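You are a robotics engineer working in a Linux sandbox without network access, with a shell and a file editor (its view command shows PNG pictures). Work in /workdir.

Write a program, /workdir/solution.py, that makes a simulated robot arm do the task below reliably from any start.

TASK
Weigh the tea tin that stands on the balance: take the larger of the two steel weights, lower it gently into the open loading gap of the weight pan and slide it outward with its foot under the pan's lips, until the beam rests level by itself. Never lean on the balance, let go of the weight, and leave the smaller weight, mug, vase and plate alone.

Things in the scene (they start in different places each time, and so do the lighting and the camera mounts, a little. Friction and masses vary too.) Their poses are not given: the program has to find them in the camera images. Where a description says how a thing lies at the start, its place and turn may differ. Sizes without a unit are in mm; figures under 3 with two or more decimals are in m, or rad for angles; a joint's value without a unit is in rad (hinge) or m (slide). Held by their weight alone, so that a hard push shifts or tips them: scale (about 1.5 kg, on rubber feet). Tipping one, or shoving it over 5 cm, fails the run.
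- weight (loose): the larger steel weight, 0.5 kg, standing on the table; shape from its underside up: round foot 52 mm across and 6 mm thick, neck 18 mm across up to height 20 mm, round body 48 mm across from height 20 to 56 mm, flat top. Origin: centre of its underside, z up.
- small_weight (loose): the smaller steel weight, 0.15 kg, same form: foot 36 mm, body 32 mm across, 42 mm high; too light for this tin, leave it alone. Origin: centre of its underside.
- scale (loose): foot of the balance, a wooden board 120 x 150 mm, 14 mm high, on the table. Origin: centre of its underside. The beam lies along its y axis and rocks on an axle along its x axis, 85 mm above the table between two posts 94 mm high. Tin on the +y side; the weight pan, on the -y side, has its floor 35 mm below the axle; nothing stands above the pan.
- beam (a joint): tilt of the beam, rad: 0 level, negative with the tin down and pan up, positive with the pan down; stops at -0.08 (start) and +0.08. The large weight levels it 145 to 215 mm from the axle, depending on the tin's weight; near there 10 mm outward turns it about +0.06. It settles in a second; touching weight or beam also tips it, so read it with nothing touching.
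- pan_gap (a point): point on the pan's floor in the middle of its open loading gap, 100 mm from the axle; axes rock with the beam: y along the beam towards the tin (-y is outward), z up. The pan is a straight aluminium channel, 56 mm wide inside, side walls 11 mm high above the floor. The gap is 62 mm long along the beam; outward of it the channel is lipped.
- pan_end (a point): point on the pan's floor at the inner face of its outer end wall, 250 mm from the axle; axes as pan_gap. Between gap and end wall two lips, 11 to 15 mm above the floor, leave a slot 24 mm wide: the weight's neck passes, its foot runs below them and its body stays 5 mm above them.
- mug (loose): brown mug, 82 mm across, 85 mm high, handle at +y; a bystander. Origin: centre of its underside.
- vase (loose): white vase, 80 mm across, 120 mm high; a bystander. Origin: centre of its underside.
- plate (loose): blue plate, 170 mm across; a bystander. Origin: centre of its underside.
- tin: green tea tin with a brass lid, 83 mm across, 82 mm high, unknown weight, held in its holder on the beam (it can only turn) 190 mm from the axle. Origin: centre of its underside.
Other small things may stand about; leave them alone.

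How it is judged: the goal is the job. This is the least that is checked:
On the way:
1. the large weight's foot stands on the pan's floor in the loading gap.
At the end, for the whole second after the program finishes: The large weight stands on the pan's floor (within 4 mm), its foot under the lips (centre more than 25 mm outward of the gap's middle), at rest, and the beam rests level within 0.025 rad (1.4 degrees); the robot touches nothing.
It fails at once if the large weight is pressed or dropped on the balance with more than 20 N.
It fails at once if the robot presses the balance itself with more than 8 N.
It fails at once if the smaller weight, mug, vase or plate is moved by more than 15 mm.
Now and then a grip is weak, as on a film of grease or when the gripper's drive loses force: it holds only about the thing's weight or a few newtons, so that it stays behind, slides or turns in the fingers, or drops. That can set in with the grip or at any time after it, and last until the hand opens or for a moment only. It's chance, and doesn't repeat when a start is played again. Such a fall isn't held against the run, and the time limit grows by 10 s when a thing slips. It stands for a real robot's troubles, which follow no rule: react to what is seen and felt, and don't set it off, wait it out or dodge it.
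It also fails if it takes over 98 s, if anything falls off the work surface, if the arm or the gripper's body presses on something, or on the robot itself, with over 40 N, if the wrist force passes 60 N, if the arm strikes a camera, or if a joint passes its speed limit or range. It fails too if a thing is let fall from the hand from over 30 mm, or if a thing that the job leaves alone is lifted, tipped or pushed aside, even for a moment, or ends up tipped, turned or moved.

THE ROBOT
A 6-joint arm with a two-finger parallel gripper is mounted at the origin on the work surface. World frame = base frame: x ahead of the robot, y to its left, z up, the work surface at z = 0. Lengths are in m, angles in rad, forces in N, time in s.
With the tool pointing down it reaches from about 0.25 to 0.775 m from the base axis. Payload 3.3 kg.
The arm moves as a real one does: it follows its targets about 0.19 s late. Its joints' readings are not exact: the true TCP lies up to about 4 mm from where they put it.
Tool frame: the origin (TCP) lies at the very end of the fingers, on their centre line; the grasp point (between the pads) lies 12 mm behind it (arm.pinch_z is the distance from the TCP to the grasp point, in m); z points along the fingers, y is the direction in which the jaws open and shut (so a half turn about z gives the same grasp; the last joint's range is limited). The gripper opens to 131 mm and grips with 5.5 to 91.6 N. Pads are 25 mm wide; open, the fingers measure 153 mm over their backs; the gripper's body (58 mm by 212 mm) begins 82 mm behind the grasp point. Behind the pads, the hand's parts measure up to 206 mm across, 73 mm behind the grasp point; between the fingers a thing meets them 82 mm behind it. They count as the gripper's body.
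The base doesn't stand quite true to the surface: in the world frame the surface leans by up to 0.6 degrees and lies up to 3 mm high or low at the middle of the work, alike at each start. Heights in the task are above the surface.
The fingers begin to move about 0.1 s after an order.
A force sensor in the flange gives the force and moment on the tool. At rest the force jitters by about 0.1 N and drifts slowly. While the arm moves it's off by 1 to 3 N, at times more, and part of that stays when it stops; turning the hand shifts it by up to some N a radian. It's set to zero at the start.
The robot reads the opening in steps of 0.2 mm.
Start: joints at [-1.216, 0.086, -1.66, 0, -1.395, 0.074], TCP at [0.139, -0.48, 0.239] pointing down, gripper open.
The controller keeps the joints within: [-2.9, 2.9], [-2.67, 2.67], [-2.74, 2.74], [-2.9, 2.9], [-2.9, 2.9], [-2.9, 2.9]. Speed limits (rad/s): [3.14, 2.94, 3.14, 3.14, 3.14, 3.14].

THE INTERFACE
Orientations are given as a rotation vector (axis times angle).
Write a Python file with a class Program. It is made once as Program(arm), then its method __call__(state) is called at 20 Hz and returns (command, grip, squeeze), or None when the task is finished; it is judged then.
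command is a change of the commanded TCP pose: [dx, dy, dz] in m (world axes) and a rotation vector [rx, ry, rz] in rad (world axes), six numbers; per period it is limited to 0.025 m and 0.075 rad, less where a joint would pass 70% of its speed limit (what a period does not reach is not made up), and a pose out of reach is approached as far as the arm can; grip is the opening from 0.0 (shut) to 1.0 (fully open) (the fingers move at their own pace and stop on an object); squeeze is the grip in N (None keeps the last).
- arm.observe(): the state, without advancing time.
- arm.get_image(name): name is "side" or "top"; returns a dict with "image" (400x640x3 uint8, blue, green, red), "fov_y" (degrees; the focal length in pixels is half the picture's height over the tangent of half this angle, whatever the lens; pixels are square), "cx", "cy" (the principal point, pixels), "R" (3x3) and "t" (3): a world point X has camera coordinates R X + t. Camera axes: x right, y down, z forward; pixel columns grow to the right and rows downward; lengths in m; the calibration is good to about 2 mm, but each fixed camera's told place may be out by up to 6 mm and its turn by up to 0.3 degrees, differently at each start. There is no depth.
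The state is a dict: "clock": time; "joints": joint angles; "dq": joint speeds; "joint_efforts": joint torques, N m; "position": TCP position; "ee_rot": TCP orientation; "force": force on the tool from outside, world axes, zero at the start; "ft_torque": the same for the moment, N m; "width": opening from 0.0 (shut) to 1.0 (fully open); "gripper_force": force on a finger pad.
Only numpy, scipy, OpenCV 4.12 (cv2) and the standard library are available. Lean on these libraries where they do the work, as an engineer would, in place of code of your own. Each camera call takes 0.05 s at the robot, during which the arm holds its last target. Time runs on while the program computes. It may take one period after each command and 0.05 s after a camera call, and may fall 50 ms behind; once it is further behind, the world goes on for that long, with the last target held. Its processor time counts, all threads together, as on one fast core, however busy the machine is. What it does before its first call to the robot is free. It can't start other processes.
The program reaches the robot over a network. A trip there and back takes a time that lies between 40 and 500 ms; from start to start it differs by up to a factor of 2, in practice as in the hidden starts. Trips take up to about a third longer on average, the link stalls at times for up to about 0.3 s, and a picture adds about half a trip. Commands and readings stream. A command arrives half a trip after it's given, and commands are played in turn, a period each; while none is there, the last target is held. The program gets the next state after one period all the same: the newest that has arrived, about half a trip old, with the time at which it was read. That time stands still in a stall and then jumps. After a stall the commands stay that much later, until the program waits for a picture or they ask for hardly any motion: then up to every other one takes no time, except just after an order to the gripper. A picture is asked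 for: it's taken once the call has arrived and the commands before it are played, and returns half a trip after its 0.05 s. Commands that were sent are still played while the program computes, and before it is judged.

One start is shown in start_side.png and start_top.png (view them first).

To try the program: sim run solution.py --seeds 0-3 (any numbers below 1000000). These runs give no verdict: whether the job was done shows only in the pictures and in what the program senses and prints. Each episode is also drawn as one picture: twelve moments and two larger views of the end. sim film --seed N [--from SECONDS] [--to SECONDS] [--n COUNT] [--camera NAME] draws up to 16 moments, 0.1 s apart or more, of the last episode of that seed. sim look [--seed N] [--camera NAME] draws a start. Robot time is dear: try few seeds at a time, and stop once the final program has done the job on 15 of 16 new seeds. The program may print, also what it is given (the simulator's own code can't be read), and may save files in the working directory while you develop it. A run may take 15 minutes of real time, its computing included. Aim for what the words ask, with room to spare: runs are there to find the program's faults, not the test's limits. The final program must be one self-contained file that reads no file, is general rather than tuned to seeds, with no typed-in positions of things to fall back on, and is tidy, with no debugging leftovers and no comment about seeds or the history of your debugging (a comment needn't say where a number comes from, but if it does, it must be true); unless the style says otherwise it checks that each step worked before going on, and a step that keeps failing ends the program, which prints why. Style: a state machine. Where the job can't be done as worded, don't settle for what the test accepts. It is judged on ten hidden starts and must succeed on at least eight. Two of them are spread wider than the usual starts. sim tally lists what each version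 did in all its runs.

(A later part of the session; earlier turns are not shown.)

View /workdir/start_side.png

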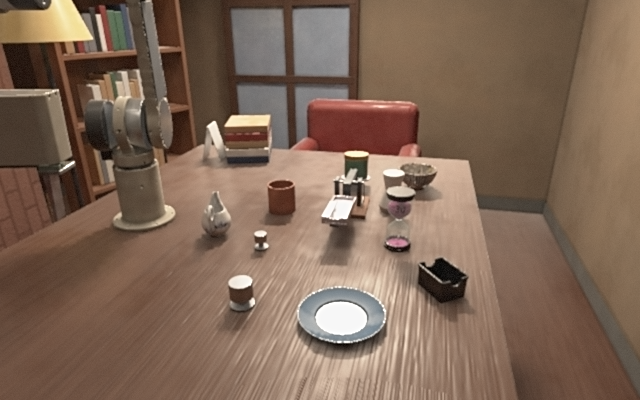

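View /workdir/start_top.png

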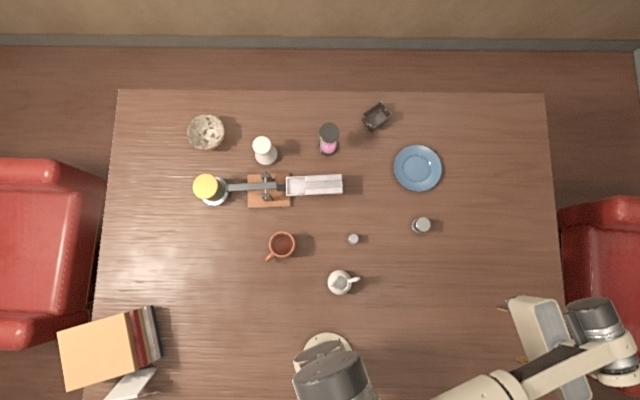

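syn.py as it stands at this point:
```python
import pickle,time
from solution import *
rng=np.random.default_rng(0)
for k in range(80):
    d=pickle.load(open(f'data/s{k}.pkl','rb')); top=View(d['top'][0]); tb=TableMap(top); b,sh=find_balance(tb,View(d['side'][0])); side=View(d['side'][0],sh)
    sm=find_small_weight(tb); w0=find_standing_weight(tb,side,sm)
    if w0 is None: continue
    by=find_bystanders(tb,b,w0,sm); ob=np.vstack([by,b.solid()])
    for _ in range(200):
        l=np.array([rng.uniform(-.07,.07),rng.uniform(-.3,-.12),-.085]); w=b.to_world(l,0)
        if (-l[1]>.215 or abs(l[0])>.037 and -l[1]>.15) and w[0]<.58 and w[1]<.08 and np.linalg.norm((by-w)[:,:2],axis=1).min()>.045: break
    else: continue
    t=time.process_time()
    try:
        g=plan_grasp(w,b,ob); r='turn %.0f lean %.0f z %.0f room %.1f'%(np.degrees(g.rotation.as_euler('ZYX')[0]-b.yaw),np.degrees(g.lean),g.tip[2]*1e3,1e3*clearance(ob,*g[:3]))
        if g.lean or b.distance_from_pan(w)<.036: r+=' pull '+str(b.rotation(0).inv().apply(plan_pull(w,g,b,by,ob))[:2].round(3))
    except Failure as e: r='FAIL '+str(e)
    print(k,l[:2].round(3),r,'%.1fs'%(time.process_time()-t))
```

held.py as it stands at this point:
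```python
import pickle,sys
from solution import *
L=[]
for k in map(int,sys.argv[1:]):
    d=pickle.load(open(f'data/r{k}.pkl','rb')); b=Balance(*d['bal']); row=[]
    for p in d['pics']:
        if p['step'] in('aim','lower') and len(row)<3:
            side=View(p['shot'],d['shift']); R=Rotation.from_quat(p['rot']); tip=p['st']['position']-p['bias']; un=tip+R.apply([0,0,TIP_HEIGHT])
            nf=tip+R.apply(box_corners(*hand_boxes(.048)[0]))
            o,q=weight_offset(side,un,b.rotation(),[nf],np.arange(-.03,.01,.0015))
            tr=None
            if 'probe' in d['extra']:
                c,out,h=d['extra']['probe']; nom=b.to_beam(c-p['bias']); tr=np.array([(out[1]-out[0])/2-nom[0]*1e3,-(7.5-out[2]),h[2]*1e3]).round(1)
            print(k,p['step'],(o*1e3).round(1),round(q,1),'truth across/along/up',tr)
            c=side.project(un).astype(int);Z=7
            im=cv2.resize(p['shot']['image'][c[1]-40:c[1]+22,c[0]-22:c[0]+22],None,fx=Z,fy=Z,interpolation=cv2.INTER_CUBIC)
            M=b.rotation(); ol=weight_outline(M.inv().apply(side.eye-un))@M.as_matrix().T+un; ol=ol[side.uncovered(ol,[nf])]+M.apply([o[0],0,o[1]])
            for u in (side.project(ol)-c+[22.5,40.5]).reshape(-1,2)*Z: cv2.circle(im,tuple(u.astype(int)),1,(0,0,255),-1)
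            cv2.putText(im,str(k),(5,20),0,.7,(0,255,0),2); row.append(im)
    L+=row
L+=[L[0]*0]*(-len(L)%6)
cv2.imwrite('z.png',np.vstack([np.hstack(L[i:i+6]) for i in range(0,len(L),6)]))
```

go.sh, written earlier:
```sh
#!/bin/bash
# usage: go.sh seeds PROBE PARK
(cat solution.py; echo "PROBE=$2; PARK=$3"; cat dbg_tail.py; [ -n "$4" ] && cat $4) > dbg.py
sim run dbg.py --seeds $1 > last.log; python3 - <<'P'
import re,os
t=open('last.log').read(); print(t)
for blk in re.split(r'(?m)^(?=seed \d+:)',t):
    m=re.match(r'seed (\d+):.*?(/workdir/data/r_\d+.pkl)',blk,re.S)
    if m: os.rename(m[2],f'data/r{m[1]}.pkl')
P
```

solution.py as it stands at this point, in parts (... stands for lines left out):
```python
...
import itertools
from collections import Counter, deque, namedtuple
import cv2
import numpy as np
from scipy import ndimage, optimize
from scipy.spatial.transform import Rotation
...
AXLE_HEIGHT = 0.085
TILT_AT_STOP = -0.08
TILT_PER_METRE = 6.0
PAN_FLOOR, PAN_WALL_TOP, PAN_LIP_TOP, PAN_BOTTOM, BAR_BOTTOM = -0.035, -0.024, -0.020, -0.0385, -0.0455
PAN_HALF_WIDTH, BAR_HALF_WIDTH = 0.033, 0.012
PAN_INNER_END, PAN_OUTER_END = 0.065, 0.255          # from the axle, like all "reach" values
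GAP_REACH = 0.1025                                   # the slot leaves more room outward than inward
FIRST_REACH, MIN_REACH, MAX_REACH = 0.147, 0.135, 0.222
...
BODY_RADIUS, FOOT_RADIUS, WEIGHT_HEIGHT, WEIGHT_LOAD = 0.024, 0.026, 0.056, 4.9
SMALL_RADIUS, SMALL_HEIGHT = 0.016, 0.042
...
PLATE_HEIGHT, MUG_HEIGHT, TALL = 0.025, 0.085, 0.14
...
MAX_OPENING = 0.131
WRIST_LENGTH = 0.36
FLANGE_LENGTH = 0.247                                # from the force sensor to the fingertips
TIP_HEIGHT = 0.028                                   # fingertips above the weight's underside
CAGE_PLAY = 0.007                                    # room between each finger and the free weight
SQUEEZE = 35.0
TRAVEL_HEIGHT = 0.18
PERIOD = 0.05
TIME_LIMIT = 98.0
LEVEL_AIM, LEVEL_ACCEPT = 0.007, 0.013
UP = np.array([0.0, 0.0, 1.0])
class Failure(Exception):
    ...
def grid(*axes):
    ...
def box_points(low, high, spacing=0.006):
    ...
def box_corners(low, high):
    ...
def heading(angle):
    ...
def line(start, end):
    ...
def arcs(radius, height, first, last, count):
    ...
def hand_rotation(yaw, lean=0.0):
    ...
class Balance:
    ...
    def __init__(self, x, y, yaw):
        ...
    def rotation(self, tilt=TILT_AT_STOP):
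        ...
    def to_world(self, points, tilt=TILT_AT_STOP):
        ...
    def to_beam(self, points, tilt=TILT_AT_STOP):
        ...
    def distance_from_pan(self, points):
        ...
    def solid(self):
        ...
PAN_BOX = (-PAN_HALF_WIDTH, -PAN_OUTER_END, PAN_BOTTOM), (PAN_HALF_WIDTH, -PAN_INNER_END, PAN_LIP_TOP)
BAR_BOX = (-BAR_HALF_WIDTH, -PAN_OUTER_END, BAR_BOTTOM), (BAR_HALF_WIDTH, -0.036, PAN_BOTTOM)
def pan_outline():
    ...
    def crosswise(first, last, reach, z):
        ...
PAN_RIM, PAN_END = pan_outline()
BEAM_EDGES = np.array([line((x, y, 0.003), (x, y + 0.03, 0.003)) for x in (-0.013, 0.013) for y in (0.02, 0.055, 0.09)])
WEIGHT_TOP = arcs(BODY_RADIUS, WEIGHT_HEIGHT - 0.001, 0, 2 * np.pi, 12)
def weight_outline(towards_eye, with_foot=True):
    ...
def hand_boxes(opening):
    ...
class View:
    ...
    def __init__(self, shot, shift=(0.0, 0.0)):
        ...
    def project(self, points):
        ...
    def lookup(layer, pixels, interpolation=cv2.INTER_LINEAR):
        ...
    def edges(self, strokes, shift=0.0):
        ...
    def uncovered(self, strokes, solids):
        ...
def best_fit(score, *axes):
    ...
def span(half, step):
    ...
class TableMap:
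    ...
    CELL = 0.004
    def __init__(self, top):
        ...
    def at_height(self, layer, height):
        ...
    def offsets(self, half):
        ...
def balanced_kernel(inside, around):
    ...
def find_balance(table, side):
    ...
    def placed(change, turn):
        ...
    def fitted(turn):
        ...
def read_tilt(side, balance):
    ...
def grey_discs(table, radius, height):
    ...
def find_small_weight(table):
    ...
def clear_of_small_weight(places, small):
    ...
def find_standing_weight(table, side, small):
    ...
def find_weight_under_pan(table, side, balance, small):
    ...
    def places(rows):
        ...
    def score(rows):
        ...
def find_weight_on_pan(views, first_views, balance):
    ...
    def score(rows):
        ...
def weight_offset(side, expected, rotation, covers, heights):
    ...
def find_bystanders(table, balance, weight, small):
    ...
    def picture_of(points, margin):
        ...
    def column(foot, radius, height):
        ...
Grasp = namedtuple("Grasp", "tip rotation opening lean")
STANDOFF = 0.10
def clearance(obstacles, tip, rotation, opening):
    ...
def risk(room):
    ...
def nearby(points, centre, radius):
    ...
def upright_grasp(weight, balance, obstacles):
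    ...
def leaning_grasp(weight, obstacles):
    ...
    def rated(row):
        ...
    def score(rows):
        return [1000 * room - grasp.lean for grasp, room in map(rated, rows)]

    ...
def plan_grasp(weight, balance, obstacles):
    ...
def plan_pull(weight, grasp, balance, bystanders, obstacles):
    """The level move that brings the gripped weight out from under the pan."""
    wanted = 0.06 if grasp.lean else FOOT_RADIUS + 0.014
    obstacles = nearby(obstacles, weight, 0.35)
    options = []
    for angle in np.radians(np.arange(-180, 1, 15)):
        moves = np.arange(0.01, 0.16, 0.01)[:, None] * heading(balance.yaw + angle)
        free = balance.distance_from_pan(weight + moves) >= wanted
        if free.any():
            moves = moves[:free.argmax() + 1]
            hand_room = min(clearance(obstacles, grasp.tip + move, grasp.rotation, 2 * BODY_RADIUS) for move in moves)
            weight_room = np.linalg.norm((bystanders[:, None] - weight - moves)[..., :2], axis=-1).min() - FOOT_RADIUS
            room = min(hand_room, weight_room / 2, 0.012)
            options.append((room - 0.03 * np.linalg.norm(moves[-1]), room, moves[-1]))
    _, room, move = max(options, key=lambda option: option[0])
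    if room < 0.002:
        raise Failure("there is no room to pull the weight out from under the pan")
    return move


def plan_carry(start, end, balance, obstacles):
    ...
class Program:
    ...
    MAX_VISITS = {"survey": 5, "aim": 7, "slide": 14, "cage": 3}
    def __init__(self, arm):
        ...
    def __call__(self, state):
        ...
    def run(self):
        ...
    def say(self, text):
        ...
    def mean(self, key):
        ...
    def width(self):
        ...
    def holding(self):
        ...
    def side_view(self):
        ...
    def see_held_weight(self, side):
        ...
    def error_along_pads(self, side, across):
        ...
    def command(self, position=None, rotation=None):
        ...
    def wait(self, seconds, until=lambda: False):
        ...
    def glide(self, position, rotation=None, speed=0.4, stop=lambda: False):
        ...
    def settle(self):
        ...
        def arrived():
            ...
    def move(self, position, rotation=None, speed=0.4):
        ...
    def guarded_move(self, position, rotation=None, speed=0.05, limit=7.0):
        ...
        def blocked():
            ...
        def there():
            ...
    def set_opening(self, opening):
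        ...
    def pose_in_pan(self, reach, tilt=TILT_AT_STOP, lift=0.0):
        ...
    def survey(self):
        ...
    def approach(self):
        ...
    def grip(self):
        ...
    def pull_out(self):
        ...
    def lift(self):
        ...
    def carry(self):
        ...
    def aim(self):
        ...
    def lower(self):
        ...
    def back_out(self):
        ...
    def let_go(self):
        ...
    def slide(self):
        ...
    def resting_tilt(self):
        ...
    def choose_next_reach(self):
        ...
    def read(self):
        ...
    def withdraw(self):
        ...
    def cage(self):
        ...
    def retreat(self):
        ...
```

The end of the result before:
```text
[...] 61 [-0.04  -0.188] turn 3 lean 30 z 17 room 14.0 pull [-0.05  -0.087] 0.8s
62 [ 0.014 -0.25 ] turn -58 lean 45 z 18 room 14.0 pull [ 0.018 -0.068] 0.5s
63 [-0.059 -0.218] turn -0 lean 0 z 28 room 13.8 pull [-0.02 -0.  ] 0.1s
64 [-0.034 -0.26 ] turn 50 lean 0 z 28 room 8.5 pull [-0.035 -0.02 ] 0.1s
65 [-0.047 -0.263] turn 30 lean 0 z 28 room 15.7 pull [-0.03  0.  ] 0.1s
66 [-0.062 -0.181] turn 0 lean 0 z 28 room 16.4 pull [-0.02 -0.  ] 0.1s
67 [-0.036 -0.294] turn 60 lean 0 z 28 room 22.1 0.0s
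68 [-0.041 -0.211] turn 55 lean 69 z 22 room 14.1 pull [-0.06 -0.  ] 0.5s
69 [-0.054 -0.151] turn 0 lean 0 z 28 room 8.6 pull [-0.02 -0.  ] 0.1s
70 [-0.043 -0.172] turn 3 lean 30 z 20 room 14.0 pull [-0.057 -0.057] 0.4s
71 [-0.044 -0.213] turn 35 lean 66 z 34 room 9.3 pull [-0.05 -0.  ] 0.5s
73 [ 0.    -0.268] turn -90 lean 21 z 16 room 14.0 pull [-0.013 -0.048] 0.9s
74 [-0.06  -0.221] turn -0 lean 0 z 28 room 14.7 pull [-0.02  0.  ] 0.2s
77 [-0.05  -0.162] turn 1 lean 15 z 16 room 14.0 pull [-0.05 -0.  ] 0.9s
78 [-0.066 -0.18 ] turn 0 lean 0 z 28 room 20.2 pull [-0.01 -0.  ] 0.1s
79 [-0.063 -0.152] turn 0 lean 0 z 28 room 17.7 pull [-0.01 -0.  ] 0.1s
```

```bash
cd /workdir; python3 - <<'E'
s=open('solution.py').read()
def between(a,b,new):
    global s
    i=s.index(a); j=s.index(b,i); s=s[:i]+new+s[j:]
def rep(a,b):
    global s
    assert s.count(a)==1,(a,s.count(a)); s=s.replace(a,b)
between("    wanted = 0.06 if","    if room < 0.002:\n        raise Failure(\"there is no room to pull",'''    obstacles = nearby(obstacles, weight, 0.35)
    enough = 0.06 if grasp.lean else 0.04            # a leaning hand must come back from above
    options = [(np.inf, 0.0, None)]
    for angle in np.radians(np.arange(-180, 1, 15)):
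        room = np.inf
        for length in np.arange(0.01, 0.15, 0.01):
            move = length * heading(balance.yaw + angle)
            weight_room = np.linalg.norm((bystanders - weight - move)[:, :2], axis=1).min(initial=1.0) - FOOT_RADIUS
            room = min(room, weight_room, clearance(obstacles, grasp.tip + move, grasp.rotation, 2 * BODY_RADIUS))
            distance = balance.distance_from_pan(weight + move)
            if distance >= 0.04:
                options.append((risk(room) + risk(weight_room / 3) + length + 0.05 * (distance < enough), room, move))
            if distance >= enough or room <= 0:
                break
    _, room, move = min(options, key=lambda option: option[0])
''')
rep("1000 * room - grasp.lean for","1000 * room - grasp.lean + 50 * grasp.tip[2] for")
open('solution.py','w').write(s)
E
OMP_NUM_THREADS=1 python3 syn.py | grep -E "FAIL|lean [1-9]"
for m in 0 1 2 3; do (cat inj.py; echo "MODE=$m") > inj_m.py; ./go.sh $((30+m)) False False inj_m.py; done
```

```text
0 [-0.028 -0.224] FAIL there is no room to pull the weight out from under the pan 0.7s
2 [ 0.016 -0.231] turn -71 lean 58 z 18 room 9.8 pull [-0.097 -0.026] 0.6s
5 [-0.005 -0.248] turn 51 lean 62 z 24 room 14.0 pull [-0.09 -0.  ] 0.8s
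6 [-0.038 -0.175] turn 3 lean 31 z 17 room 11.7 pull [-0.055 -0.095] 0.7s
9 [-0.042 -0.185] turn 5 lean 37 z 24 room 14.0 pull [-0.058 -0.016] 0.7s
14 [-0.043 -0.16 ] turn 3 lean 31 z 19 room 14.0 pull [-0.036 -0.135] 0.7s
19 [ 0.012 -0.276] turn 94 lean 18 z 31 room 14.0 pull [ 0.   -0.04] 0.8s
29 [-0.035 -0.241] turn 66 lean 70 z 28 room 14.1 pull [ 0.   -0.08] 0.8s
31 [-0.046 -0.197] turn 3 lean 31 z 27 room 14.1 pull [-0.05 -0.  ] 0.6s
34 [-0.021 -0.267] turn 75 lean 32 z 29 room 14.0 pull [-0.042 -0.042] 1.0s
40 [ 0.01  -0.238] turn 50 lean 63 z 21 room 8.3 pull [-0.071 -0.071] 0.5s
44 [-0.015 -0.23 ] turn 48 lean 77 z 28 room 10.7 pull [-0.071 -0.071] 0.7s
51 [-0.011 -0.226] turn 43 lean 65 z 19 room 12.9 pull [-0.087 -0.05 ] 0.6s
52 [-0.037 -0.227] turn 52 lean 61 z 22 room 14.0 pull [ 0.071 -0.071] 0.6s
54 [ 0.005 -0.275] turn -89 lean 19 z 31 room 14.1 pull [-0.   -0.04] 0.9s
57 [-0.043 -0.179] FAIL there is no room for the fingers around the weight 0.2s
59 [ 0.005 -0.257] turn -88 lean 50 z 24 room 14.0 pull [-0.057 -0.057] 0.7s
61 [-0.04  -0.188] turn 3 lean 30 z 17 room 14.0 pull [-0.05  -0.087] 0.9s
62 [ 0.014 -0.25 ] turn -66 lean 54 z 25 room 14.0 pull [ 0.057 -0.057] 0.8s
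68 [-0.041 -0.211] FAIL there is no room to pull the weight out from under the pan 0.5s
70 [-0.043 -0.172] turn 3 lean 31 z 20 room 14.1 pull [-0.057 -0.057] 0.6s
71 [-0.044 -0.213] turn 39 lean 68 z 34 room 9.1 pull [-0.05 -0.  ] 0.6s
73 [ 0.    -0.268] turn -90 lean 31 z 29 room 14.1 pull [ 0.013 -0.048] 0.7s
77 [-0.05  -0.162] turn 2 lean 27 z 30 room 14.0 pull [-0.05 -0.  ] 0.7s
seed 30: ran (29.28 s, 0.23 s of it while the program computed)
  peaks (forces smoothed over 0.04 s; joint_speed as a share of its limit): {'wrist_N': 10.44, 'joint_speed': 0.19}
  printed:
      0.0 s  balance at [0.466 0.041], turned +0.15
      0.0 s  weight at [ 0.363 -0.253  0.   ]
      8.5 s  gripped; the weight stood -1.5 mm off centre
    INJECT 0 11.9583
     12.5 s  the weight hangs -8.1 mm across, +5.6 mm up (fit 3.5)
     25.3 s  the weight did not meet the pan
     27.8 s  giving up: the fingers do not open
    /workdir/data/r_220305180455.pkl
seed 30 drawn, picture: /workdir/pics/film_92_30.png
1 run

seed 31: ran (51.36 s, 0.23 s of it while the program computed)
  peaks (forces smoothed over 0.04 s; joint_speed as a share of its limit): {'wrist_N': 7.63, 'joint_speed': 0.31}
  printed:
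      0.0 s  balance at [0.601 0.129], turned +0.08
      0.0 s  weight at [ 0.49  -0.113  0.   ]
      8.8 s  gripped; the weight stood -3.3 mm off centre
     12.8 s  the weight hangs +2.1 mm across, +1.2 mm up (fit 7.0)
    INJECT 1 13.6583
     16.6 s  touched down +15.2 mm from where the floor should be
     16.9 s  miss [-0.5 -1.1  2.4] contact 86 181 nudge [0. 4. 0.]
     19.6 s  the weight hangs +1.1 mm across, -15.5 mm up (fit 6.4)
     27.0 s  touched down +3.5 mm from where the floor should be
     32.3 s  weight at 147.0 mm: tilt -0.082
     35.8 s  weight at 162.0 mm: tilt -0.082
     39.5 s  weight at 177.0 mm: tilt -0.057
     43.4 s  weight at 185.6 mm: tilt -0.010
     46.6 s  weight at 187.1 mm: tilt +0.001
     49.5 s  done: the beam rests at +0.002 with the weight 187 mm from the axle
    /workdir/data/r_220400402263.pkl
seed 31 drawn, picture: /workdir/pics/film_93_31.png
1 run

seed 32: ran (52.69 s, 0.21 s of it while the program computed)
  peaks (forces smoothed over 0.04 s; joint_speed as a share of its limit): {'wrist_N': 15.53, 'joint_speed': 0.27}
  printed:
      0.0 s  balance at [0.647 0.054], turned +0.01
      0.0 s  weight at [ 0.378 -0.172  0.   ]
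      8.7 s  gripped; the weight stood +6.9 mm off centre
     13.1 s  the weight hangs +0.6 mm across, +1.6 mm up (fit 5.8)
    INJECT 2 15.075
     15.5 s  touched down +18.6 mm from where the floor should be
     15.8 s  miss [-0.3  0.   3.9] contact 13 -16 nudge [2.5 0.  0. ]
     18.6 s  the weight hangs -0.9 mm across, +3.1 mm up (fit 5.9)
     21.4 s  touched down +18.9 mm from where the floor should be
     21.7 s  miss [2.  1.2 2.9] contact -79 4 nudge [-2.5  0.   0. ]
     24.4 s  the weight hangs -1.0 mm across, +3.4 mm up (fit 6.1)
     28.6 s  touched down +13.6 mm from where the floor should be
     29.0 s  miss [-4.9 -1.   7.9] contact 38 15 nudge [5. 0. 0.]
     31.8 s  the weight hangs +0.0 mm across, -13.9 mm up (fit 6.0)
     38.6 s  touched down +4.0 mm from where the floor should be
     44.0 s  weight at 147.0 mm: tilt -0.082
     48.1 s  weight at 162.0 mm: tilt +0.001
     51.0 s  done: the beam rests at +0.004 with the weight 162 mm from the axle
    /workdir/data/r_220504084873.pkl
seed 32 drawn, picture: /workdir/pics/film_94_32.png
1 run

seed 33: ran (80.81 s, 0.35 s of it while the program computed)
  peaks (forces smoothed over 0.04 s; joint_speed as a share of its limit): {'wrist_N': 8.34, 'joint_speed': 0.38}
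  printed:
      0.0 s  balance at [0.609 0.178], turned -0.02
      0.0 s  weight at [0.506 0.016 0.   ]
      8.6 s  gripped; the weight stood -0.6 mm off centre
     11.8 s  the weight hangs +1.7 mm across, -9.5 mm up (fit 6.3)
    INJECT 3 12.6
     15.4 s  touched down +15.7 mm from where the floor should be
     15.7 s  miss [ 1.2 -0.9  3.6] contact -23 6 nudge [-2.5  0.   0. ]
     17.0 s  the weight stayed behind on the pan
    on pan [ 0.00805638 -0.08340727 -0.03735989] 11.301987113213269
     21.7 s  weight at [0.615 0.092 0.054]
     28.4 s  gripped; the weight stood -7.0 mm off centre
     31.5 s  the weight hangs -3.7 mm across, +11.3 mm up (fit 5.9)
     37.1 s  touched down +11.2 mm from where the floor should be
     37.4 s  miss [4.6 0.2 4.9] contact -116 -3 nudge [-2.5  0.   0. ]
     40.1 s  the weight hangs -3.5 mm across, +11.9 mm up (fit 5.6)
     45.6 s  touched down +11.7 mm from where the floor should be
     45.9 s  miss [-1.4  0.4  8.2] contact 6 -14 nudge [-2.5 -4.   0. ]
     48.6 s  the weight hangs -3.5 mm across, +11.8 mm up (fit 5.5)
     53.9 s  touched down +12.0 mm from where the floor should be
     54.2 s  miss [-0.8 -2.6  6.8] contact -12 26 nudge [-2.5  4.   0. ]
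     56.9 s  the weight hangs -3.5 mm across, +11.9 mm up (fit 5.6)
     62.2 s  touched down +11.8 mm from where the floor should be
     62.5 s  miss [-1.3  0.9  7.6] contact 8 -32 nudge [-2.5 -8.   0. ]
     65.2 s  the weight hangs -3.4 mm across, +11.9 mm up (fit 5.6)
     69.7 s  touched down +15.7 mm from where the floor should be
     70.0 s  miss [ 0.4 -2.5  4. ] contact -45 16 nudge [-5. -8.  0.]
     72.6 s  the weight hangs -3.6 mm across, +11.7 mm up (fit 5.7)
     77.0 s  touched down +15.7 mm from where the floor should be
     77.3 s  miss [-0.1 -1.6  4.2] contact -10 -34 nudge [ -5. -12.   0.]
     79.4 s  giving up: the step 'aim' keeps failing
    /workdir/data/r_220682273591.pkl
seed 33 drawn, picture: /workdir/pics/film_95_33.png
1 run
```

```bash
cd /workdir; sed -i 's/len(row)<3/len(row)<4/' held.py; python3 held.py 30 31 32 33 4 5 6 7 12 23; cp z.png z1.png;  python3 - <<'E'
import pickle,cv2
from solution import *
d=pickle.load(open('data/r33.pkl','rb')); b=Balance(*d['bal']); P=[p for p in d['pics'] if p['step']=='survey'][2:4]; R=[]
for p in P:
    v=View(p['shot']); c=v.project(b.to_world([0,-.1,0])).astype(int); R.append(cv2.resize(p['shot']['image'][c[1]-35:c[1]+35,c[0]-40:c[0]+40],None,fx=8,fy=8,interpolation=cv2.INTER_CUBIC))
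cv2.imwrite('z2.png',np.hstack(R))
E
```

View /workdir/z1.png

View /workdir/z2.png

View /workdir/pics/film_92_30.png

```text
30 aim [-8.1  5.6] 3.5 truth across/along/up None
31 aim [2.1 1.2] 7.0 truth across/along/up None
31 aim [  1.1 -15.5] 6.4 truth across/along/up None
32 aim [0.6 1.6] 5.8 truth across/along/up None
32 aim [-0.9  3.1] 5.9 truth across/along/up None
32 aim [-1.   3.4] 6.1 truth across/along/up None
32 aim [  0.  -13.9] 6.0 truth across/along/up None
33 aim [ 1.7 -9.5] 6.3 truth across/along/up None
33 aim [-3.7 11.3] 5.9 truth across/along/up None
33 aim [-3.5 11.9] 5.6 truth across/along/up None
33 aim [-3.5 11.8] 5.5 truth across/along/up None
4 aim [-1.2  0.1] 5.9 truth across/along/up [-0.8  0.4 -2.2]
5 aim [ 0.2 -2.5] 5.8 truth across/along/up [ 0.8 -1.9 -1.1]
6 aim [ 2.1 -0.9] 5.9 truth across/along/up [ 1.3 -3.4 -1.8]
7 aim [-1.   1.1] 7.1 truth across/along/up [-1.  -2.1  0.1]
12 aim [-0.3 -3. ] 6.0 truth across/along/up None
23 aim [-0.7  2. ] 6.8 truth across/along/up None
```

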